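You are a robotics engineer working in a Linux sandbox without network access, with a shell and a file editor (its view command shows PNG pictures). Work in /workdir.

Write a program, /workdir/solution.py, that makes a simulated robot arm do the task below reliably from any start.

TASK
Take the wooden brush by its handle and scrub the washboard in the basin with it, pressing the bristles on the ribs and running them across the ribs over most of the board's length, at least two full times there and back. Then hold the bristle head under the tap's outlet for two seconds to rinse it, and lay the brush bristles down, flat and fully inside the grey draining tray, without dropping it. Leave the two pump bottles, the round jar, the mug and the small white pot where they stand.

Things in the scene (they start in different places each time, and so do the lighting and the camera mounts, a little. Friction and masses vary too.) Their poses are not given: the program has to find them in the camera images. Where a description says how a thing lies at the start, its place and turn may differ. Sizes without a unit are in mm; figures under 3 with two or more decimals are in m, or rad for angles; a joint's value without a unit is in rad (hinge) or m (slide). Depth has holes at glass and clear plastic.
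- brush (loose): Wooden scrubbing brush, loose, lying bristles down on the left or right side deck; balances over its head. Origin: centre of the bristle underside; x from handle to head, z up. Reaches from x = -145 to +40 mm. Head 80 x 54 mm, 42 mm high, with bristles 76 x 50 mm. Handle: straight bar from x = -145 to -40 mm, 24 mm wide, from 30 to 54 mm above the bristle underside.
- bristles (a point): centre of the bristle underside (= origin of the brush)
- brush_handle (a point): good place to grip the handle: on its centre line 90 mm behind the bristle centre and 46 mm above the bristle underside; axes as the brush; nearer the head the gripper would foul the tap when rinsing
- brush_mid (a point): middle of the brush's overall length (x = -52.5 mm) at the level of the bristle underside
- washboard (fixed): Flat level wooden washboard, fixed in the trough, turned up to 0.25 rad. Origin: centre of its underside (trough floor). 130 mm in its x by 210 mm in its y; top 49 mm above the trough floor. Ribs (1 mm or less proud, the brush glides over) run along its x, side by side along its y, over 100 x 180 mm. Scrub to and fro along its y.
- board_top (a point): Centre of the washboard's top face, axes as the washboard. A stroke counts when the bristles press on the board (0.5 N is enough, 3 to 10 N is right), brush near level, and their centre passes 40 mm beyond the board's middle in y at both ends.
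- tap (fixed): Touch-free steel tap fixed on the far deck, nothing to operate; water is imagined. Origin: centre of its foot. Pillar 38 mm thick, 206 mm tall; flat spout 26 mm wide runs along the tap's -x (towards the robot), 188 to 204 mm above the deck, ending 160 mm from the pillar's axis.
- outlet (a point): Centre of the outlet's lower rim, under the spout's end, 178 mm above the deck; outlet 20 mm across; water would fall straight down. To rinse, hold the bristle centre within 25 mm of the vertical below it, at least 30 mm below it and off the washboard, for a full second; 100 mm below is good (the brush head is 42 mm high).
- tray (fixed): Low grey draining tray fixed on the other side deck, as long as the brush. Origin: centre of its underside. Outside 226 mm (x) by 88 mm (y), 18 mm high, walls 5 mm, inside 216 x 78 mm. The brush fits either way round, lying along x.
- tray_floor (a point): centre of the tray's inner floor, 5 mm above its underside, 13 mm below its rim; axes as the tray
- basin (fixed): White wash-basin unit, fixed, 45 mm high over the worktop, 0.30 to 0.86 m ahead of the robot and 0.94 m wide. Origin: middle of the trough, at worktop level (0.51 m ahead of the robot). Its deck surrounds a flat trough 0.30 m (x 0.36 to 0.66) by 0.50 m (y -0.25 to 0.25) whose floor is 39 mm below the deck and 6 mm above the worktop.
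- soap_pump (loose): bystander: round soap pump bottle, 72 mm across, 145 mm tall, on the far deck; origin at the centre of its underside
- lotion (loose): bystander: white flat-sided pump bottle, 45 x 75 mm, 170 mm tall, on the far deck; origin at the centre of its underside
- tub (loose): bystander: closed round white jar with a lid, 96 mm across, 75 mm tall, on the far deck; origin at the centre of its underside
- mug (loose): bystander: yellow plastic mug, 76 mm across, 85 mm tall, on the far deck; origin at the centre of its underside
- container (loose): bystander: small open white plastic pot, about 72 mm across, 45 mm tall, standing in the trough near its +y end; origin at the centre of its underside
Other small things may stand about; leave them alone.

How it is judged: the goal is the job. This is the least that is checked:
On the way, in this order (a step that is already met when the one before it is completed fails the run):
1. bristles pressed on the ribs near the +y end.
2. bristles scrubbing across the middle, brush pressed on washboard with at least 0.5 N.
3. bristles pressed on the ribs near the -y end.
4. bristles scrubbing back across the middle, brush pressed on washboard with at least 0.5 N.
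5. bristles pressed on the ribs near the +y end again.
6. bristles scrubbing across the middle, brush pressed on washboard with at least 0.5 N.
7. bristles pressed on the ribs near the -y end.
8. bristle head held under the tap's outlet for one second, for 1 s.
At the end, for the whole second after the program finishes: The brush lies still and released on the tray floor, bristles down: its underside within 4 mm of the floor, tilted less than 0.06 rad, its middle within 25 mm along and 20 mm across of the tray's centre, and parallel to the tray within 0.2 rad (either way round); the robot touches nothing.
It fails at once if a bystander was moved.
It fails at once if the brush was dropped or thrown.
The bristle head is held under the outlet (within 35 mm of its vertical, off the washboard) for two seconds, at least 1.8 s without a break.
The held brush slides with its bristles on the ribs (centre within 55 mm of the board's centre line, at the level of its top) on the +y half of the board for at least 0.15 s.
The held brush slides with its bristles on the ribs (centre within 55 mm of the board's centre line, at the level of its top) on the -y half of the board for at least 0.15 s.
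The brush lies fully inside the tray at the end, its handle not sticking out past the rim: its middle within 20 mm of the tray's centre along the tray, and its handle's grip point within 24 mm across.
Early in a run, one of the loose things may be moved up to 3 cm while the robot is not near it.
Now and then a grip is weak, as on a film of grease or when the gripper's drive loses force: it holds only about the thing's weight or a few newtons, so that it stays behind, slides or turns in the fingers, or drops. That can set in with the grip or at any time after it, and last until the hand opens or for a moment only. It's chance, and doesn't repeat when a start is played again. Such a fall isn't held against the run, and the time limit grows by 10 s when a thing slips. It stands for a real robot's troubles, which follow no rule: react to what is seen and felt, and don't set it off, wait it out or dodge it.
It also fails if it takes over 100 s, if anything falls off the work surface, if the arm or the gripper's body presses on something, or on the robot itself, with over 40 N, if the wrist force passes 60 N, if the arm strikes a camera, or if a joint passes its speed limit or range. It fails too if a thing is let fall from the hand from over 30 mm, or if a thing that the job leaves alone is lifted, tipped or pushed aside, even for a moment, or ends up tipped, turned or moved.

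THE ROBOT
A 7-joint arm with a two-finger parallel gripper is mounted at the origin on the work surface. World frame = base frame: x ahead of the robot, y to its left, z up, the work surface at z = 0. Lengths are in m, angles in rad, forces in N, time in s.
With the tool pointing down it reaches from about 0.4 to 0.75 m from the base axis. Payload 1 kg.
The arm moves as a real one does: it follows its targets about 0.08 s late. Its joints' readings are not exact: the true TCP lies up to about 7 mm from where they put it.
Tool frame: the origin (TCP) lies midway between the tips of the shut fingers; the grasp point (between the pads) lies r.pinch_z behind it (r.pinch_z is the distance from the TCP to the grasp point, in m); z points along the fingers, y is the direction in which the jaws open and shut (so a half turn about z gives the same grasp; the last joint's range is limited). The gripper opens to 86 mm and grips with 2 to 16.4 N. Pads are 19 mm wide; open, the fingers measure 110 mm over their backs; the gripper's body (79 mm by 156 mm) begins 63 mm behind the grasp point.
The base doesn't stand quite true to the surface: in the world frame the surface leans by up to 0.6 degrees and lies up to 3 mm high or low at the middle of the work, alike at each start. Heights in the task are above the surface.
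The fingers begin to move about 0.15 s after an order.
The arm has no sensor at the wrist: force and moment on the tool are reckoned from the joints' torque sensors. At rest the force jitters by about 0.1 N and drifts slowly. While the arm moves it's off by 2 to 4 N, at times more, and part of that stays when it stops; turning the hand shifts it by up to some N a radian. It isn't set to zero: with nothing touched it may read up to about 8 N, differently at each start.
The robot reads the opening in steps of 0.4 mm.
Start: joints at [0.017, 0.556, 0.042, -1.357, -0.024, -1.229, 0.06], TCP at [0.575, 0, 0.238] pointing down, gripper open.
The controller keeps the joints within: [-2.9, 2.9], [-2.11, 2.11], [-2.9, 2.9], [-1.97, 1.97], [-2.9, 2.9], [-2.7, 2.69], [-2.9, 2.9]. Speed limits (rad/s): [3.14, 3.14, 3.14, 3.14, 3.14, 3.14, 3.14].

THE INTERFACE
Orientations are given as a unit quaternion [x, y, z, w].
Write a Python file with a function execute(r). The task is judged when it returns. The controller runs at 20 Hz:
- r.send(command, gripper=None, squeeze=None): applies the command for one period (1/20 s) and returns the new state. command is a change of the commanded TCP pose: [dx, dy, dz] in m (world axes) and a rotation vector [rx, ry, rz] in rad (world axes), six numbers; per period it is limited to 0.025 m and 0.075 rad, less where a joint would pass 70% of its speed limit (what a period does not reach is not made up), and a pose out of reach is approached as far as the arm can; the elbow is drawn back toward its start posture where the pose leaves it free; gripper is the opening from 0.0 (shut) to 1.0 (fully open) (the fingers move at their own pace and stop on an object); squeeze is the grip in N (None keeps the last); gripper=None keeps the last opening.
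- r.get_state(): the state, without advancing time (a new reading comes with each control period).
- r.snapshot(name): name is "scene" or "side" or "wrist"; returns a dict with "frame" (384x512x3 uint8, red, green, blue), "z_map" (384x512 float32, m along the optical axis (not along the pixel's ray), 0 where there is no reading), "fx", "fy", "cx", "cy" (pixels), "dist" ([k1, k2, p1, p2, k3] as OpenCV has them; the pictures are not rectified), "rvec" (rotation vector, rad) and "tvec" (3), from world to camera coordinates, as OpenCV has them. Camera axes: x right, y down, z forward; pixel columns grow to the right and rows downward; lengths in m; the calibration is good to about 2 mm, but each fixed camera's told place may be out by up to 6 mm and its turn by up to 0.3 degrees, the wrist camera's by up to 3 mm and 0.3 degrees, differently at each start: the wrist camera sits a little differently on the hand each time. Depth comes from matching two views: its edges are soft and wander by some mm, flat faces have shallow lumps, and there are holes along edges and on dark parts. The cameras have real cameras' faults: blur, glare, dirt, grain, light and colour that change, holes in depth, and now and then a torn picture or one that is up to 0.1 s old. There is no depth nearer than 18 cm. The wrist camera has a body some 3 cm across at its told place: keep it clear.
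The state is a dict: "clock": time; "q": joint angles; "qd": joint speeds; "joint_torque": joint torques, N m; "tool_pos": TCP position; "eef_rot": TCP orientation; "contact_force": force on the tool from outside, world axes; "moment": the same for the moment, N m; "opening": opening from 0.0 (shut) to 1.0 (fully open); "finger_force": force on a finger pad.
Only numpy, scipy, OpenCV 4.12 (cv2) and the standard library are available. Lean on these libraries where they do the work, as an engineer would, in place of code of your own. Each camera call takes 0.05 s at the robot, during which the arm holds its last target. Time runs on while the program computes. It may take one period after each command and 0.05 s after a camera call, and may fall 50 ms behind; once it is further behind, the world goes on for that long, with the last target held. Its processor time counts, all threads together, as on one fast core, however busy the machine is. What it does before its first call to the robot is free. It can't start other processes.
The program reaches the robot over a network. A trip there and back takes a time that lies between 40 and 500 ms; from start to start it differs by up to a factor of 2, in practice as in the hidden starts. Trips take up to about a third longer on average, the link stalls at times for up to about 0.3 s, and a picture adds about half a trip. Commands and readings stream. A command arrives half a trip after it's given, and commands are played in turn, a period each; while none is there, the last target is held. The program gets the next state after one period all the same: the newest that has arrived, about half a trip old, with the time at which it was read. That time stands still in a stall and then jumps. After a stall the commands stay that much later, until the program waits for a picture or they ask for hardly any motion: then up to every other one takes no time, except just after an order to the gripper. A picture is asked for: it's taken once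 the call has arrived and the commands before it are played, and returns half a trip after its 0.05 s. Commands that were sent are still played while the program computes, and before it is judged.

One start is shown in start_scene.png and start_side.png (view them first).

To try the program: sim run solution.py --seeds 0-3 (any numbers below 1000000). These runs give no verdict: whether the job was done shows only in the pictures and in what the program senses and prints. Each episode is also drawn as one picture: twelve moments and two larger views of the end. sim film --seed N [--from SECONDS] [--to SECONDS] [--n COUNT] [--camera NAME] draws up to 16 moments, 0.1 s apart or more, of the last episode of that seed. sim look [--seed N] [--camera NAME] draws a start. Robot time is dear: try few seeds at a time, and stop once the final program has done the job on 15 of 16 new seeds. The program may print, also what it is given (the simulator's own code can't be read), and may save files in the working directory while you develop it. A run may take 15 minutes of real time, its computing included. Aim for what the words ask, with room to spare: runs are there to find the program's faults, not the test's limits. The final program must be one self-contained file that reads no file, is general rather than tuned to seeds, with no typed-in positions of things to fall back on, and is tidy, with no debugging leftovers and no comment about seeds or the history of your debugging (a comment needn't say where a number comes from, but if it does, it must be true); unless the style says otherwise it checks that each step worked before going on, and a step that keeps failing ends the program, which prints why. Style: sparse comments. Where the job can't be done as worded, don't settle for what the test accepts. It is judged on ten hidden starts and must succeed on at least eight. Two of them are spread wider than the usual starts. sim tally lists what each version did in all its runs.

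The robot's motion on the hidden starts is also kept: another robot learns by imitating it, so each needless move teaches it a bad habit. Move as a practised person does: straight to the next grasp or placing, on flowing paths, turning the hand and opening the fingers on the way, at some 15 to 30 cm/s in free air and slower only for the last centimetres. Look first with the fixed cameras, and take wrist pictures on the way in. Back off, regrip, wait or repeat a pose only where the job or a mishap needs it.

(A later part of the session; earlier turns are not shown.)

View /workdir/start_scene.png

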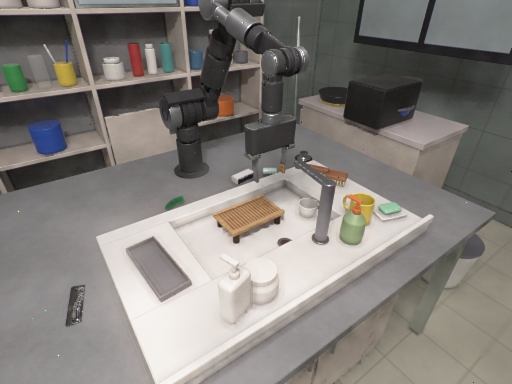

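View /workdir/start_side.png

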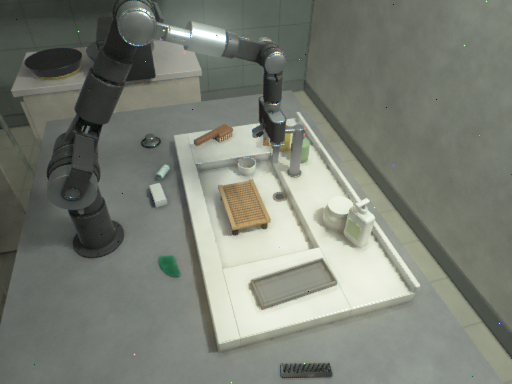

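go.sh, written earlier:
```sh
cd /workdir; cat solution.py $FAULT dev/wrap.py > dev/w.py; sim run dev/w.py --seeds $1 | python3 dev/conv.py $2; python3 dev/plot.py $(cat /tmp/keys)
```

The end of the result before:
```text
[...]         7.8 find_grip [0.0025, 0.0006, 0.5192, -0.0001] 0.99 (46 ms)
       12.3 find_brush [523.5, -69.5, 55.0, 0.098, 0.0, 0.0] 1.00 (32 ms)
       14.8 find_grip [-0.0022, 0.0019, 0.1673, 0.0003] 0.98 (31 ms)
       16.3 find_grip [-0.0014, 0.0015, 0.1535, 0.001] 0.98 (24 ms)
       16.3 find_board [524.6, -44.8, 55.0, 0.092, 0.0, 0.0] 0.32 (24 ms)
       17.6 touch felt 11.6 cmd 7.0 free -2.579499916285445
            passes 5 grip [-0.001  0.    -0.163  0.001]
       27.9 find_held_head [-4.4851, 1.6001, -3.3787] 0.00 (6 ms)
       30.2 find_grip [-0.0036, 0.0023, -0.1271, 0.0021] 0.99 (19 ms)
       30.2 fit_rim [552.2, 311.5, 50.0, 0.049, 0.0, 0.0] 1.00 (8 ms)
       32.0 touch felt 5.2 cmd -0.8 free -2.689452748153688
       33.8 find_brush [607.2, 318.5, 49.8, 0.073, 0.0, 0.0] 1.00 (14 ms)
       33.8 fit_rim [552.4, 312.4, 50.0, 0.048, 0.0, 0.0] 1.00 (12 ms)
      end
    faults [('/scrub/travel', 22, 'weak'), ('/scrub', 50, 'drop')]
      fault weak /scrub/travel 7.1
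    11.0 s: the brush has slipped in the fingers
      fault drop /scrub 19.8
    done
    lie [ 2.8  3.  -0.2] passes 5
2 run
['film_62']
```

```bash
cd /workdir && cat solution.py
```

```bash
cd /workdir && sim tally; cat dev/go.sh; cat dev/w.py | tail -80; cat dev/f1.py
```

```text
"""Scrub the washboard with the brush, rinse the brush under the tap and lay it in the tray."""
import cv2
import numpy as np
from scipy.interpolate import BSpline
from scipy.optimize import least_squares, minimize
from scipy.spatial.transform import Rotation as Rot

cv2.setNumThreads(1)

DT = 0.05
UP = np.array([0, 0, 1.0])
START_TCP = (0.575, 0, 0.238)
WRIST_LENGTH, WRIST_NEAREST = 0.309, 0.355
JAW_SPAN, SQUEEZE, JAWS_APART, JAWS_NARROW = 0.086, 16.4, 0.62, 0.47

DECK, TROUGH_FLOOR, BOARD_TOP, TRAY_FLOOR = 0.045, 0.006, 0.055, 0.050
BOARD_HALF, TRAY_HALF = (0.065, 0.105), (0.113, 0.044)
OUTLET = np.array([-0.148, 0, 0.178])
BRUSH_MID, BRUSH_TOE, GRIP = -0.0525, 0.038, np.array([-0.088, 0, 0.043])
TOE_LEVER = BRUSH_TOE - GRIP[0]

# Boxes as (centre, half size): the brush's and the tap's in their frames, the hand's in the tool frame.
BRUSH = np.array([[[0, 0, 0.021], [0.040, 0.027, 0.021]],
                  [[-0.090, 0, 0.042], [0.055, 0.012, 0.012]]])
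BRUSH_OUTLINE = np.array([[[0, 0, 0.027], [0.040, 0.0265, 0.0115]],  # trimmed for the rounded edges
                          [[-0.0925, 0, 0.0415], [0.0525, 0.012, 0.0115]]])
SPOUT = np.array([[-0.08, 0, 0.196], [0.08, 0.013, 0.008]])
HAND = np.array([[[0, 0, -0.037], [0.012, 0.040, 0.037]],
                 [[0, 0, -0.135], [0.040, 0.078, 0.060]],
                 [[0, 0, -0.270], [0.045, 0.045, 0.090]],
                 [[0.086, 0, -0.1445], [0.017, 0.017, 0.017]]])
CORNERS = np.array([[x, y, z] for x in (-1, 1) for y in (-1, 1) for z in (-1, 1)])

SPEED, ACCELERATION, TURN_RATE = 0.28, 0.8, 1.1
CLEARANCE = 0.025
STROKE, STROKE_PERIODS, STROKE_BEND = 0.063, 23, 0.013
TOE_DOWN, LEAN_RATE, LEAN_PLANNED = 0.08, 0.015, 0.33
PRESSED = 1.1
RINSE_DEPTH = 0.075
DANGLING, HANGS_FREE = 0.8, 0.22  # droop of a brush that dangles, and the TCP height at which it clears the basin
LAST_ATTEMPT = 85.0


class Failure(Exception):
    """The job cannot go on."""


class Mishap(Exception):
    """The brush has to be picked up afresh."""


# ---------------------------------------------------------------- geometry

def pose(p, yaw=0.0, pitch=0.0, roll=0.0):
    T = np.eye(4)
    T[:3, :3] = Rot.from_euler("ZYX", [yaw, pitch, roll]).as_matrix()
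    T[:3, 3] = p
    return T


DOWN = pose((0, 0, 0), roll=np.pi)


def angles(T):
    return Rot.from_matrix(T[:3, :3]).as_euler("ZYX")


def shifted(T, d):
    T = T.copy()
    T[:3, 3] += d
    return T


def apply(T, p):
    return np.asarray(p) @ T[:3, :3].T + T[:3, 3]


def local(T, p):
    return (np.asarray(p) - T[:3, 3]) @ T[:3, :3]


def difference(A, B):
    """Shift and rotation vector from pose A to pose B."""
    return np.r_[B[:3, 3] - A[:3, 3], Rot.from_matrix(B[:3, :3] @ A[:3, :3].T).as_rotvec()]


def box_distance(p, half):
    d = np.abs(p) - half
    return np.linalg.norm(np.maximum(d, 0), axis=-1) + np.minimum(d.max(-1), 0)


def body_distance(p, boxes):
    return box_distance(p[:, None] - boxes[:, 0], boxes[:, 1]).min(1)


def trough_distance(p):
    return box_distance(p[..., :2] - (0.51, 0), (0.15, 0.25))


def basin_distance(p):
    return box_distance(p[..., :2] - (0.58, 0), (0.28, 0.47))


def basin_height(p, margin=0.0):
    return np.where(trough_distance(p) < -margin, TROUGH_FLOOR, np.where(basin_distance(p) < margin, DECK, 0.0))


def ground_height(p, board, margin):
    on_board = box_distance(local(board, p)[:, :2], BOARD_HALF) < margin
    return np.where(on_board, BOARD_TOP, basin_height(p, margin))


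def thin(p, n):
    return p[::max(1, len(p) // n)]


# ---------------------------------------------------------------- seeing

class View:
    """A picture as points over the basin, their heights levelled on the basin's flat faces."""

    def __init__(self, shot, step):
        z = shot["z_map"]
        self.holes = (z == 0) & (shot["frame"].min(2) < 200)  # other than those made by glare
        self.K = np.array([[shot["fx"], 0, shot["cx"]], [0, shot["fy"], shot["cy"]], [0, 0, 1]])
        self.eye = np.eye(4)
        self.eye[:3, :3] = Rot.from_rotvec(np.array(shot["rvec"])).as_matrix().T
        self.eye[:3, 3] = -self.eye[:3, :3] @ shot["tvec"]

        kernel = np.ones((3, 3), np.uint8)
        spread = cv2.dilate(z, kernel) - cv2.erode(np.where(z > 0, z, np.float32(9)), kernel)
        good = (z > 0) & (z < 1.9) & (spread < 0.006 + 0.016 * z)
        vu = np.argwhere(good[::step, ::step]) * step
        self.usable = len(vu) > 500
        if not self.usable:
            return
        rays = cv2.undistortPoints(vu[:, None, ::-1].astype(np.float32), self.K, np.array(shot["dist"], float))
        p = apply(self.eye, np.c_[rays[:, 0], np.ones(len(vu))] * z[vu[:, 0], vu[:, 1], None])
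        keep = (p[:, 0] > 0.2) & (p[:, 0] < 0.84) & (np.abs(p[:, 1]) < 0.6) & (p[:, 2] < 0.4)
        self.p, self.vu = p[keep], vu[keep]
        rgb = cv2.blur(shot["frame"], (3, 3))[self.vu[:, 0], self.vu[:, 1]] + np.float32(4)

        p, tint = thin(self.p, 4000), thin(rgb, 4000)
        rise = p[:, 2] - basin_height(p)
        flat = (np.abs(trough_distance(p)) > 0.015) & (basin_distance(p) < -0.015) & (np.abs(rise) < 0.022)
        self.usable = flat.sum() > 60
        if not self.usable:
            return
        self.centre = p[flat, :2].mean(0)
        A = np.c_[p[:, :2] - self.centre, np.ones(len(p))]
        self.plane = np.array([0, 0, np.median(rise[flat])])
        for gate in (0.006, 0.004, 0.003, 0.0025):
            on = flat & (np.abs(rise - A @ self.plane) < gate)
            self.plane = np.linalg.lstsq(A[on], rise[on], rcond=None)[0]
        self.p[:, 2] -= self.lift(self.p)
        self.rgb = rgb / np.median(tint[on], axis=0)

    def lift(self, p):
        """How far above its drawn height this camera sees the basin at p."""
        return (p[..., :2] - self.centre) @ self.plane[:2] + self.plane[2]

    def unlevelled(self, T):
        return shifted(T, UP * self.lift(T[:3, 3]))

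    def crossing(self, p, z):
        """Where the rays to the points p cross the level z."""
        eye = self.eye[:3, 3] - UP * self.plane[2]
        return eye[:2] + (p[:, :2] - eye[:2]) * ((z - eye[2]) / (p[:, 2:] - eye[2]))

    def paint(self, image, T, boxes, value):
        """Fill the outlines of boxes posed at T."""
        for centre, half in boxes:
            q = local(self.eye, apply(T, centre + CORNERS * half)) @ self.K.T
            uv = np.clip(q[:, :2] / np.maximum(q[:, 2:], 0.02), -1500, 2000)
            cv2.fillConvexPoly(image, cv2.convexHull(np.int32(uv * 16)), value, shift=4)
        return image


def fit_rectangle(inside, outside, half, yaws, around, span):
    """(x, y, yaw) of the rectangle that covers most `inside` and fewest `outside` points, and its fill."""
    cell = 0.005
    m = int(np.hypot(*half) / cell) + 1
    size = (np.array(span) / cell).astype(int) + m + 1
    corner = np.asarray(around[:2]) - size * cell
    yes, no = (np.histogram2d(*p.T, bins=2 * size, range=np.c_[corner, corner + 2 * size * cell])[0]
               for p in (inside, outside))
    evidence = ((yes - no) / np.maximum(yes + no, 1)).astype(np.float32)

    def inset(x, p):
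        c, s = np.cos(x[2]), np.sin(x[2])
        return -box_distance((p - x[:2]) @ np.array([[c, -s], [s, c]]), half)

    grid = np.moveaxis(np.mgrid[-m:m + 1, -m:m + 1], 0, -1) * cell
    best = (-np.inf,)
    for yaw in yaws:
        shape = (inset(np.array([0, 0, yaw]), grid) > 0).astype(np.float32)
        _, score, _, (j, i) = cv2.minMaxLoc(cv2.matchTemplate(evidence, shape, cv2.TM_CCORR))
        best = max(best, (score / shape.sum(), *(corner + (np.array([i, j]) + m + 0.5) * cell), yaw))

    x0 = np.array(best[1:])
    p, weight = np.vstack([inside, outside]), np.r_[np.ones(len(inside)), -np.ones(len(outside))]
    edge = np.abs(inset(x0, p)) < 0.014
    p, weight = thin(p[edge], 2000), thin(weight[edge], 2000)
    simplex = x0 + np.r_[np.zeros((1, 3)), np.diag([0.003, 0.003, 0.03])]
    fit = minimize(lambda x: -weight @ np.tanh(inset(x, p) / 0.003), x0, method="Nelder-Mead",
                   options=dict(initial_simplex=simplex, xatol=5e-4, fatol=0.5, maxfev=80))
    return fit.x, best[0]


def find_board(views, around=(0.51, 0), span=(0.11, 0.17), yaws=np.arange(-0.48, 0.5, 0.06)):
    inside, outside = [], []
    for v in views:
        p = v.p[(trough_distance(v.p) < 0.05) & (v.p[:, 2] < BOARD_TOP + 0.009)]
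        top = (p[:, 2] > BOARD_TOP - 0.007) & (trough_distance(p) < 0)
        xy = v.crossing(p, BOARD_TOP - 0.003)
        inside.append(xy[top])
        outside.append(xy[~top])
    x, fill = fit_rectangle(np.vstack(inside), np.vstack(outside), BOARD_HALF, yaws, around, span)
    return pose((x[0], x[1], BOARD_TOP), x[2]), fill


def find_tray(views, side):
    inside, outside = [], []
    for v in views:
        near = side * v.p[:, 1] > 0.2
        p, shade = v.p[near], v.rgb[near].mean(1)
        h = p[:, 2] - DECK
        tray = (h > 0.001) & (h < 0.024) & ((shade < 0.72) | (h > 0.01)) & (trough_distance(p) > -0.01)
        inside.append(p[tray, :2])
        outside.append(p[~tray & (h < 0.004), :2])
    x, fill = fit_rectangle(np.vstack(inside), np.vstack(outside), TRAY_HALF, np.arange(-0.7, 0.71, 0.07),
                            (0.53, 0.35 * side), (0.17, 0.10))
    return pose((x[0], x[1], TRAY_FLOOR), x[2]), fill


def fit_rim(view, tray):
    """The tray from its rim in a close view, and the share of rim points that agree."""
    q = local(tray, view.p)
    p = thin(view.p[(np.abs(q[:, 2] - 0.0135) < 0.005) & (box_distance(q[:, :2], TRAY_HALF) < 0.025)], 700)
    if len(p) < 80:
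        return tray, 0.0
    x0 = x = np.array([*tray[:2, 3], angles(tray)[0]])

    def misfit(x):
        off_rim = box_distance(local(pose((x[0], x[1], 0), x[2]), p)[:, :2], TRAY_HALF) + 0.0025
        return np.r_[off_rim, 0.1 * (x - x0)[:2]]

    for scale in (0.01, 0.002):
        fit = least_squares(misfit, x, loss="cauchy", f_scale=scale, x_scale=(1, 1, 10), max_nfev=15)
        x = fit.x
    return pose((x[0], x[1], TRAY_FLOOR), x[2]), np.mean(np.abs(fit.fun) < 0.004)


def find_tap(views, hand):
    p = np.vstack([v.p[(v.p[:, 2] > DECK + 0.13) & (v.p[:, 2] < DECK + 0.215)] for v in views])
    p = p[(np.abs(p[:, 1]) < 0.3) & (np.abs(local(hand, p)[:, 0]) > 0.025)]
    shaft, spout = p[(p[:, 2] < DECK + 0.184) & (p[:, 0] > 0.66)], thin(p[p[:, 2] > DECK + 0.186], 700)
    above_bottles = shaft[shaft[:, 2] > DECK + 0.174]
    if len(above_bottles) < 10:
        return None, 0.0
    centre = np.median(above_bottles[:, :2], axis=0)
    shaft = thin(shaft[np.linalg.norm(shaft[:, :2] - centre, axis=1) < 0.04], 400)
    arm = centre - spout[:, :2]
    use = (arm[:, 0] > 0.045) & (np.linalg.norm(arm, axis=1) < 0.18)
    if use.sum() < 20 or len(shaft) < 20:
        return None, 0.0

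    def misfit(x):
        q = local(pose((x[0], x[1], DECK), x[2]), spout[use])
        return np.r_[np.linalg.norm(shaft[:, :2] - x[:2], axis=1) - 0.019, box_distance(q - SPOUT[0], SPOUT[1])]

    sight = centre - views[0].eye[:2, 3]
    x0 = (*(centre + 0.015 * sight / np.linalg.norm(sight)), np.median(np.arctan2(arm[use, 1], arm[use, 0])))
    fit = least_squares(misfit, x0, loss="cauchy", f_scale=0.003, x_scale=(1, 1, 8), max_nfev=25)
    return pose((fit.x[0], fit.x[1], DECK), fit.x[2]), np.mean(np.abs(fit.fun) < 0.006)


def find_obstacles(views, tap, brush):
    """Points on the tap and on whatever stands on the far deck."""
    p = np.vstack([v.p[(v.p[:, 0] > 0.65) & (v.p[:, 2] > DECK + 0.028) & ~wooden(v.rgb)] for v in views])
    p = p[(p[:, 2] < DECK + 0.18) & (p[:, 0] < 0.80) & (body_distance(local(brush, p), BRUSH) > 0.015)]
    _, first, count = np.unique((p // 0.015) @ (1, 1e3, 1e6), return_index=True, return_counts=True)
    spout = [(x, y, z) for x in np.linspace(-0.16, 0.02, 13) for y in (-0.013, 0.013) for z in (0.178, 0.204)]
    return np.vstack([p[first[count >= 3]], apply(tap, spout)])


def wooden(rgb):
    r, g, b = rgb.T
    return (r > 1.1 * g) & (r > 1.2 * b) & (g < 1.75 * b) & (r - g > 0.6 * (g - b))


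def fit_brush(p, starts, free):
    """The best fit of the brush's surface to p, varying the first `free` of (x, y, z, yaw, pitch, roll)."""
    fits = []
    for start in starts:
        def placed(x):
            return pose(x[:3], *x[3:], *start[free:])

        def misfit(x):
            q = local(placed(x), p)
            # Top faces alone leave some play sideways; the second term centres the brush in it.
            return np.r_[body_distance(q, BRUSH), 0.06 * q[:, 1]]

        fit = least_squares(misfit, start[:free], loss="soft_l1", f_scale=0.002,
                            x_scale=(1, 1, 1, 12, 12, 30)[:free], max_nfev=15, xtol=1e-4)
        brush, agree = placed(fit.x), np.abs(fit.fun[:len(p)]) < 0.004
        whole = agree.any() and np.ptp(local(brush, p[agree])[:, 0]) > 0.115
        # In doubt the handle is taken to point at the robot, which spares a half turn of the hand.
        fits.append((fit.cost * (1.0 if brush[0, 0] > 0 else 1.4), brush, agree.mean() * (1.0 if whole else 0.5)))
    return min(fits, key=lambda fit: fit[0])[1:]


def find_brush(views, board, hand, upright_share):
    """The brush's pose from the largest wood-coloured patch, and the share of it that agrees.

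    Other poses than bristles down are tried if less than `upright_share` agrees with that one.
    """
    p = np.vstack([v.p[wooden(v.rgb)] for v in views])
    p = p[(p[:, 2] > ground_height(p, board, 0.008) + 0.012) & (p[:, 2] < 0.24) & (p[:, 0] < 0.74)]
    p = p[(body_distance(local(hand, p), HAND) > 0.012) & ((p[:, 2] < 0.15) | (p[:, 0] < 0.64))]
    if len(p) < 30:
        return None, 0.0
    i, j = ((p[:, :2] - p[:, :2].min(0)) / 0.005).astype(int).T
    grid = np.zeros((i.max() + 1, j.max() + 1), np.uint8)
    grid[i, j] = 1
    labels = cv2.connectedComponents(cv2.dilate(grid, np.ones((3, 3), np.uint8)))[1]
    p = thin(p[labels[i, j] == np.bincount(labels[grid > 0]).argmax()], 300)
    if len(p) < 30:
        return None, 0.0

    middle = p.mean(0)
    axis = np.linalg.svd(p - middle, full_matrices=False)[2][0]

    def starts(rolls, tilted):
        for a in (axis, -axis):
            for roll in rolls:
                turn = np.arctan2(a[1], a[0]), -np.arcsin(a[2]) * tilted, roll
                yield np.r_[apply(pose(middle - UP * 0.012, *turn), (0.04, 0, -0.032)), turn]

    brush, share = fit_brush(p, starts([0], 0), 4)
    if share < upright_share:
        brush, share = fit_brush(p, starts([0, np.pi / 2, -np.pi / 2, np.pi], 1), 6)
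    return brush, share


def find_held_head(views, held):
    """The centre of the bristles if the head is seen about where the pose `held` puts it, else None."""
    p = np.vstack([v.p[wooden(v.rgb) & (v.p[:, 2] > BOARD_TOP + 0.02)] for v in views])
    p = thin(p[body_distance(local(held, p), BRUSH) < 0.03], 300)
    if (local(held, p)[:, 0] > -0.025).sum() < 15:
        return None
    brush, _ = fit_brush(p, [np.r_[held[:3, 3], angles(held)]], 5)
    return brush[:3, 3]


def grip_pose(pinch_z, slide=0.0, sink=0.0, droop=0.0, aside=0.0):
< truncated lines 357-624 >
...np.minimum(gaps[0] + 0.1 * s, gaps[-1] + 0.1 * s[::-1]))
            lack = (wanted - gaps).max()
            cost = lack + 0.06 * (back + rise) + 0.5 * max(WRIST_NEAREST - wrist_radius(tools).min(), 0)
            if best is None or cost < best[0]:
                best = cost, via
            if lack < 0.003:
                break
        self.arm.move(goal, best[1])

    def see_grip(self):
        """Measure how the brush sits in the fingers. Returns the view, and whether it sits as it should."""
        arm = self.arm
        for _ in range(3):
            view = arm.wrist_view()
            grip, match = find_grip(view, arm.tool, self.pinch_z, self.board, self.tap, self.grip)
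            slide, sink, droop, _ = grip
            if (droop > DANGLING or match < 0.6) and arm.command[2, 3] < HANGS_FREE - 0.025:
                arm.move(shifted(arm.command, UP * (HANGS_FREE - arm.command[2, 3])), speed=0.12)
            elif match > 0.8:
                break
        if match < 0.6:
            arm.hold(1.0)  # long enough for the fingers to shut if the brush is gone
            raise Failure("something is between the fingers, but it does not look like the brush")
        firm = abs(slide) < 0.016 and abs(sink) < 0.011 and -0.2 < droop - self.grip[2] < 0.16
        self.grip = grip
        if firm and abs(sink) < 0.005:
            self.grip[1] = 0.0
        return view, firm

    def check_grip(self, rest=None):
        view, firm = self.see_grip()
        if not firm:
            self.lay_down(self.resting_place() if rest is None else rest)
            raise Mishap("the brush has slipped in the fingers")
        return view

    def choose_grip(self, brush):
        """Tilt the hand back to allow for its lean in scrubbing, as far as the tap demands and the reach permits."""
        wish = 0.0
        if self.steps[0] == self.scrub:
            self.grip = np.zeros(4)
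            wish = next((t for t in (0.16, 0.22) if self.plan_strokes(t - LEAN_PLANNED)[1] <= 0.01), 0.28)
            handles = apply(self.board, self.plan_strokes(wish - LEAN_PLANNED)[0] + GRIP)
            spare = np.linalg.norm(handles[:, :2], axis=1).min() - WRIST_NEAREST
            wish = min(wish, TOE_DOWN + spare / WRIST_LENGTH)

        def cost(tilt):
            grasp = brush @ grip_pose(self.pinch_z, droop=tilt)
            ways = [shifted(grasp, d * w) for d in (-grasp[:3, 2], UP) for w in (0.0, 0.035, 0.07)]
            return (max(0.015 - self.clearance(ways).min(), 0) + max(WRIST_NEAREST - 0.01 - wrist_radius(grasp), 0)
                    + 0.01 * abs(tilt - wish))

        self.grip = np.array([0, 0, min(wish + np.arange(-3, 6) * 0.08, key=cost) if cost(wish) else wish, 0])
        return self.tool_for(brush)

    def search(self):
        """Lift the hand out of the way and find a dropped brush with the fixed cameras."""
        arm = self.arm
        for _ in range(2):
            x, y, z = arm.command[:3, 3]
            out_of_sight = shifted(DOWN, (max(x - 0.05, 0.42), y, min(z + 0.09, 0.3)))
            self.travel(out_of_sight, [UP * 0.02])
            arm.hold(0.15)
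            brush, share = find_brush(arm.look("scene", "side"), self.board, arm.tool, 0.6)
            if share > 0.3 and abs(brush[2, 0]) > 0.7:
                raise Failure("the brush has landed on its end and cannot be gripped bristles down")
            if share > 0.3:
                self.brush = brush
                return
        raise Failure("cannot find the brush")

    def pick(self):
        arm = self.arm
        for _ in range(3):
            if self.brush is None:
                self.search()
            expected = pose(self.brush[:3, 3], angles(self.brush)[0])
            grasp = self.choose_grip(expected)
            above = shifted(grasp, -grasp[:3, 2] * 0.07)
            # Straight up first: the fingers may stand beside the spout or astride the handle.
            far = np.linalg.norm(difference(arm.command, above)[:2]) > 0.04
            self.travel(above, [UP * 0.015, UP * 0.045] if far else [])
            view = arm.wrist_view()
            brush, share = find_brush([view], self.board, arm.tool, 0.93)
            self.brush = view.unlevelled(brush) if share > 0.7 else None
            if share > 0.7 and np.linalg.norm(difference(expected, brush) * (1, 1, 0, 0, 0, 0.06)) < 0.06:
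                break
        else:
            raise Failure("cannot find the brush")
        if brush[2, 2] < 0.7:
            raise Failure("the brush has fallen over and cannot be gripped bristles down")

        rest = self.brush
        grasp = self.choose_grip(rest)
        cramped = rest[2, 3] < DECK - 0.012
        if cramped:
            arm.step(arm.command, JAWS_NARROW)
        arm.move(grasp, [grasp[:3, 3] - grasp[:3, 2] * 0.045], speed=0.06 if cramped else 0.16)
        arm.fingers(0.0, SQUEEZE)
        if not 0.018 < arm.gap < 0.031:
            raise Mishap("the fingers have missed the handle")
        arm.holding = True
        lifted = pose((*rest[:2, 3], max(rest[2, 3], DECK) + 0.035), angles(rest)[0])
        arm.move(self.tool_for(lifted), [grasp[:3, 3] + UP * 0.025], speed=0.2)
        self.check_grip(rest)
        self.brush = None

    def land(self, brush, toe_down, gently=False):
        """Touch down toe first, so that the grip's give takes up the overshoot."""
        self.grip[2] -= toe_down
        return self.arm.touch_down(self.tool_for(brush), toe_down * TOE_LEVER + 0.006, -0.008, gently)

    def lay_down(self, rest):
        """Set the brush flat at `rest` and open the fingers; a drooping one lands on its toe and swivels flat."""
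        arm = self.arm
        droop = self.grip[2]
        tilt = np.clip(arm.tilt, -0.2, 0.3)
        if droop > tilt + 0.15:
            toe = np.array([BRUSH_TOE, 0, 0])
            arc = np.array([rest @ pose(toe, pitch=d - tilt) @ pose(-toe) @ grip_pose(self.pinch_z, *self.grip[:2], d)
                            for d in np.linspace(droop, tilt, 40)])
            if np.linalg.norm(difference(arm.command, arc[0])[:2]) > 0.06:
                high = shifted(arc[0], UP * 0.02)
                self.travel(high, [UP * max(high[2, 3] - arm.command[2, 3], 0.0)])
            near = shifted(arc[0], UP * 0.01)
            arm.move(near, [near[:3, 3] + UP * 0.7 * (arm.command[2, 3] - near[2, 3])], speed=0.15)
            self.brush = rest
            arm.step(arm.command, squeeze=8.0)
            arm.follow(np.r_[curve(near, (), arc[0], 6)[:-1], arc], speed=0.1)
        else:
            self.grip[2] = max(droop, -0.2)  # a brush tipped further up settles flat as the fingers open
            if np.linalg.norm(difference(arm.command, self.tool_for(rest))[:2]) > 0.08:
                self.travel(shifted(self.tool_for(rest), UP * 0.04))
            self.land(rest, 0.035)
        self.brush = rest
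        arm.holding = False
        arm.fingers(JAWS_APART)

    def leave_spout(self):
        """Back away from the spout if it hides the brush from the wrist camera."""
        x, y, _ = local(self.tap, self.held_brush(self.arm.command)[:3, 3]) - OUTLET
        if abs(y) < 0.06 and x > -0.07:
            self.arm.move(shifted(self.arm.command, -self.tap[:3, 0] * (x + 0.07)))

    def let_go(self):
        """After a mishap: have the hand open and empty."""
        arm = self.arm
        if arm.holding:
            try:
                self.leave_spout()
                self.see_grip()
                self.lay_down(self.resting_place())
            except Mishap as mishap:
                if arm.holding:
                    raise Failure(f"cannot set the brush down: {mishap}")
        if arm.gap < 0.03:
            arm.fingers(JAWS_APART)

    def resting_place(self):
        """The board, or for a dangling brush, which needs more room, the deck it came from."""
        if self.grip[2] > DANGLING:
            return pose((0.54, 0.355 * self.brush_side, DECK))
        back = self.plan_strokes(min(self.grip[2], self.arm.tilt) - 0.04)[1]
        return self.board @ pose((-min(back, 0.025), 0, 0))

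    def plan_strokes(self, final_droop):
        """Bristle places along a stroke from +y to -y in the board's frame, and their offset from the spout.

        The stroke bends a little toward constant reach, because the arm's height wavers when its shoulder reverses.
        """
        y = STROKE * np.cos(np.linspace(0, np.pi, STROKE_PERIODS + 1))
        reach = np.linalg.norm(apply(self.board, np.c_[0 * y + GRIP[0], y, 0 * y])[:, :2], axis=1)
        bend = (reach.max() + reach.min()) / 2 - reach
        bend *= min(1, STROKE_BEND / bend.max())
        for back in np.arange(0, 0.036, 0.005):
            line = np.c_[np.maximum(bend - back, -0.035), y, 0 * y]
            if self.stroke_clearance(line, final_droop) > 0.018:
                break
        return line, back

    def stroke_clearance(self, line, droop):
        grip = grip_pose(self.pinch_z, *self.grip[:2], droop)
        return self.clearance([self.board @ pose(p) @ grip for p in line[[0, 6, 9, 12, 15, 18, -1]]]).min()

    def scrub(self):
        arm = self.arm
        line, _ = self.plan_strokes(self.grip[2] - LEAN_PLANNED)
        self.bound_for = self.bound_for or -int(self.brush_side)
        side = -self.bound_for
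        self.travel(self.tool_for(self.board @ pose(line[::side][0] + UP * 0.035, pitch=TOE_DOWN)), [UP * 0.012])
        view = self.check_grip()
        board, fill = find_board([view], self.board[:3, 3], (0.012, 0.012), [angles(self.board)[0]])
        if fill < 0.1 or np.linalg.norm(difference(self.board, board) * (1, 1, 0, 0, 0, 0.2)) > 0.022:
            board = self.board
        board = view.unlevelled(board)

        free = self.land(board @ pose(line[::side][0]), TOE_DOWN, gently=True)
        if free is None:
            self.release_on(board, "the bristles do not press on the board")
        height = self.held_brush(arm.command)[2, 3] - board[2, 3]
        forces, crossed, planned = [], False, 6 - self.passes
        early = np.diff(np.minimum(np.linspace(0, 1 / 0.45, STROKE_PERIODS + 1), 1))
        for stroke in range(1, 11):
            # Joint friction holds the hand low one way and high the other: lean in as it comes back up.
            low = arm.command[2, 3] - arm.tool[2, 3] if stroke > 1 else -0.001
            catch_up = np.clip(1.3 * low + 0.003, 0.001, 0.008) / TOE_LEVER
            for p, share in zip(line[::side][1:], early):
                forces.append(arm.push - free)
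                force = np.mean(forces[-3:])
                ahead = self.bound_for * local(board, self.held_brush(arm.tool)[:3, 3])[1]
                crossed = (crossed and ahead > -0.03) or (force > PRESSED and abs(ahead) < 0.015)
                if crossed and force > PRESSED and ahead > 0.046:
                    self.passes, self.bound_for, crossed = self.passes + 1, -self.bound_for, False
                # The wrist leans into the brush; the pads' friction turns that into a steady few newtons.
                self.grip[2] -= (LEAN_RATE + 0.012 * np.clip(2 - force, 0, 2)) * DT + share * catch_up
                height += (0.0008 * np.clip(force - 4.5, 0, 3) - (0.001 if height > 0.005 else 0.0002)) * DT
                arm.step(self.tool_for(board @ pose(p + UP * height)))
            side = -side
            spent = self.grip[2] < -0.36 or self.stroke_clearance(line, self.grip[2] - 0.04) < 0.012
            if self.passes >= 4 and (stroke >= planned or spent):
                return
            if arm.state["finger_force"] < 0.6 * SQUEEZE or (stroke > 1 and np.percentile(forces[-40:], 85) < 1.7):
                self.release_on(board, "the grip is too weak to press with")
            if spent:
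                break
        self.release_on(board, "the bristles do not stay on the ribs")

    def release_on(self, surface, why):
        """Give up the grip on a brush whose bristles are already at the surface."""
        held = self.held_brush(self.arm.command)
        self.brush = pose((*held[:2, 3], surface[2, 3]), angles(held)[0])
        self.arm.holding = False
        raise Mishap(why)

    def rinse(self):
        arm = self.arm
        outlet = apply(self.tap, OUTLET)
        yaw = (angles(self.board)[0] + angles(self.tray)[0]) / 2
        # The hand must not lean toward the spout, even if that tips the brush up a little.
        goal = self.tool_for(pose(outlet - UP * RINSE_DEPTH, yaw, min(self.grip[2] + 0.08, 0)))
        self.travel(goal, [UP * 0.01, UP * max(goal[2, 3] - arm.command[2, 3] - 0.01, 0.02)])
        for _ in range(40):
            if np.linalg.norm(self.held_brush(arm.tool)[:2, 3] - outlet[:2]) < 0.01:
                break
            arm.hold(DT)
        else:
            raise Mishap("the bristles have not reached the outlet")
        since = arm.state["clock"]
        while arm.state["clock"] < since + 1.2:
            arm.hold(DT)
        views = arm.look("scene", "side")
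        held = self.held_brush(arm.tool)
        head = find_held_head(views, held)
        # A bystander may have been moved since the first look.
        self.obstacles = find_obstacles(views, self.tap, held)
        while arm.state["clock"] < since + 2.1:
            arm.hold(DT)
        if head is None or np.linalg.norm(head - held[:3, 3]) > 0.025:
            self.leave_spout()
            self.check_grip()

    def stow(self):
        arm = self.arm
        in_tray = pose((-BRUSH_MID, 0, 0))
        goal = self.tool_for(self.tray @ in_tray)
        aside = np.clip(arm.command[1, 3] - goal[1, 3], -0.045, 0.045)
        # Level until clear of the spout, and high enough for a dangling brush to pass over the deck.
        self.travel(shifted(goal, (0, aside, 0.125)), [(0, -aside, 0.003)])
        view, _ = self.see_grip()
        for _ in range(3):
            tray, share = fit_rim(view, self.tray)
            if share > 0.6:
                self.tray = tray
                break
            view = arm.wrist_view()
        else:
            print("the tray's rim is not seen from the wrist; going by the fixed cameras")
        self.lay_down(view.unlevelled(self.tray) @ in_tray)

        arm.move(shifted(arm.command, UP * 0.08))
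        for _ in range(2):
            view = arm.wrist_view()
            brush, share = find_brush([view], self.board, arm.tool, 0.93)
            if share > 0.7:
                break
        else:
            raise Mishap("the brush is not seen in the tray")
        self.brush = brush
        tray, share = fit_rim(view, self.tray)
        lie = np.linalg.inv(tray if share > 0.6 else self.tray) @ brush
        along, across, height = apply(lie, (BRUSH_MID, 0, 0))
        if abs(along) > 0.016 or abs(across) > 0.014 or abs(height) > 0.005 or lie[2, 2] < np.cos(0.08):
            raise Mishap("the brush does not lie flat in the tray")


def execute(r):
    try:
        Job(r).run()
        print("done")
    except Failure as failure:
        print("stopped:", failure)
```

```text
versions 1-4: 28 runs
version 5, dev/w.py: 2 runs, on seeds 0,3; peak wrist force 25 N, highest fall 1 mm, largest shift of a thing to be left alone 0 mm
version 6, dev/w.py: 2 runs, on seeds 0,3; peak wrist force 9 N, highest fall 1 mm, largest shift of a thing to be left alone 0 mm
version 7, dev/w.py: 2 runs, on seeds 0,5; peak wrist force 6 N, highest fall 0 mm, largest shift of a thing to be left alone 0 mm
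version 8, dev/w.py: 2 runs, on seeds 5,18; peak wrist force 7 N, highest fall 0 mm, largest shift of a thing to be left alone 0 mm
version 9, dev/w.py: 4 runs, on seeds 0,2,7,13; peak wrist force 52 N, highest fall 0 mm, largest shift of a thing to be left alone 0 mm
version 10, dev/w.py: 4 runs, on seeds 0,2,11,13; peak wrist force 6 N, highest fall 0 mm, largest shift of a thing to be left alone 0 mm
version 11, dev/w.py: 2 runs, on seeds 2,13; peak wrist force 56 N, highest fall 8 mm, largest shift of a thing to be left alone 44 mm
version 12, dev/w.py: 2 runs, on seeds 2,13; peak wrist force 14 N, highest fall 1 mm, largest shift of a thing to be left alone 0 mm
version 13, dev/w.py: 2 runs, on seeds 2,13; peak wrist force 7 N, highest fall 0 mm, largest shift of a thing to be left alone 0 mm
version 14, dev/w.py: 8 runs, on seeds 100-107; peak wrist force 6 N, highest fall 0 mm, largest shift of a thing to be left alone 0 mm
version 15, dev/w.py: 2 runs, on seeds 5,12; peak wrist force 46 N, highest fall 21 mm, largest shift of a thing to be left alone 0 mm
version 16, dev/w.py: 2 runs, on seeds 9,12; peak wrist force 8 N, highest fall 1 mm, largest shift of a thing to be left alone 0 mm
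The program as it stands hasn't run.
cd /workdir; cat solution.py $FAULT dev/wrap.py > dev/w.py; sim run dev/w.py --seeds $1 | python3 dev/conv.py $2; python3 dev/plot.py $(cat /tmp/keys)
    try:
        Job(r).run()
        print("done")
    except Failure as failure:
        print("stopped:", failure)

_plan=None
def FAULT(s,tag,g,sq):
    # weak squeeze from a chosen moment until the hand opens
    global _plan
    if _plan is None:_plan=list(PLANS[int(abs(_cur['job'].board[1,3])*1e4)%len(PLANS)] if isinstance(PLANS,list) else PLANS['all']);print('faults',_plan);s.n=0;s.w=False
    if g is not None and g>0 and s.w:s.w=False
    if _plan and tag==_plan[0][0] and _cur['job'].arm.holding:
        s.n+=1
        if s.n>=_plan[0][1]:
            k=_plan.pop(0)[2];s.n=0;print('  fault',k,tag,round(_cur['job'].arm.state['clock'],1))
            if k=='weak':s.w=True
            if k=='drop':s.drop=8
    if getattr(s,'drop',0):
        s.drop-=1;return (.45 if s.drop else 0.),sq
    return g,(2.0 if s.w else sq)
PLANS={"all":[("/scrub/travel",22,"weak"),("/scrub",50,"drop")]}

# ---- dev wrapper
import pickle as _pk, traceback as _tb, time as _tm
_exec=execute
_cur={};_buf=[]
def _put(*a):
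    _buf.append(a)
    if 'f' in _cur and (len(_buf)>5 or a[0]!='steps'):
        for b in _buf:_pk.dump(b,_cur['f'])
        _cur['f'].flush();_buf.clear()
def _f(T):
    return None if T is None else np.r_[T[:3,3]*1000,angles(T)].round(3).tolist() if np.shape(T)==(4,4) else np.round(T,4).tolist()
def _spy(name):
    g=globals()[name]
    def w(*a,**k):
        t=_tm.process_time();r=o=g(*a,**k)
        if name=='find_held_head':o=(None if o is None else (o-a[1][:3,3])*1000,0)
        _put('calls','%5.1f %s %s %.2f (%.0f ms)'%(_cur['job'].arm.state['clock'],name,[round(x,1) if abs(x)>5 else x for x in _f(o[0])] if o[0] is not None else None,o[1],(_tm.process_time()-t)*1000))
        return r
    globals()[name]=w
for _n in('find_board','find_tap','find_tray','fit_rim','find_brush','find_grip','find_held_head'):_spy(_n)
def _tag(cls,name):
    g=getattr(cls,name)
    def w(self,*a,**k):
        old=_cur.get('tag','');_cur['tag']=old+'/'+name
        try:
            o=g(self,*a,**k)
            if name=='touch_down':_put('calls','%5.1f touch felt %.1f cmd %.1f free %s'%(self.state['clock'],(self.tool[2,3]-a[0][2,3])*1e3,(self.command[2,3]-a[0][2,3])*1e3,o))
            if name=='scrub':_put('calls','      passes %d grip %s'%(self.passes,self.grip.round(3)))
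            return o
        finally:
            _cur['tag']=old
            if cls is Job:_put('job',{k:v for k,v in self.__dict__.items() if k not in('arm','steps')})
    setattr(cls,name,w)
for _n in('pick','scrub','rinse','stow','lay_down','let_go','travel'):_tag(Job,_n)
for _n in('touch_down','fingers'):_tag(Arm,_n)
_init=Job.__init__
def _i(self,r):_init(self,r);_cur['job']=self
Job.__init__=_i
class _R:
    def __init__(s,r):s.r=r;s.pinch_z=r.pinch_z;s.f=None;s.n=0
    def get_state(s):return s.r.get_state()
    def send(s,c,gripper=None,squeeze=None):
        if FAULT:gripper,squeeze=FAULT(s,_cur.get('tag',''),gripper,squeeze)
        st=s.r.send(c,gripper=gripper,squeeze=squeeze)
        _put('steps',(st,_cur['job'].arm.command,_cur.get('tag',''),np.array(c)));return st
    def snapshot(s,n):
        x=s.r.snapshot(n)
        if 'f' not in _cur:
            key='%d'%(abs(x['tvec'][0])*1e6);print('log',key);_cur['f']=open('/workdir/data/log_%s.pkl'%key,'wb')
        _put('shots',(n,x,s.r.get_state(),_cur.get('tag','')));return x
FAULT=globals().get('FAULT')
def execute(r):
    try:_exec(_R(r))
    except Exception:print(_tb.format_exc())
    j=_cur['job']
    if j.brush is not None and getattr(j,'tray',None) is not None:print('lie',(apply(np.linalg.inv(j.tray)@j.brush,(BRUSH_MID,0,0))*1000).round(1),'passes',j.passes)
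    _put('calls','end')

_plan=None
def FAULT(s,tag,g,sq):
    # weak squeeze from a chosen moment until the hand opens
    global _plan
    if _plan is None:_plan=list(PLANS[int(abs(_cur['job'].board[1,3])*1e4)%len(PLANS)] if isinstance(PLANS,list) else PLANS['all']);print('faults',_plan);s.n=0;s.w=False
    if g is not None and g>0 and s.w:s.w=False
    if _plan and tag==_plan[0][0] and _cur['job'].arm.holding:
        s.n+=1
        if s.n>=_plan[0][1]:
            k=_plan.pop(0)[2];s.n=0;print('  fault',k,tag,round(_cur['job'].arm.state['clock'],1))
            if k=='weak':s.w=True
            if k=='drop':s.drop=8
    if getattr(s,'drop',0):
        s.drop-=1;return (.45 if s.drop else 0.),sq
    return g,(2.0 if s.w else sq)
PLANS={"all":[("/scrub/travel",22,"weak"),("/scrub",50,"drop")]}
```

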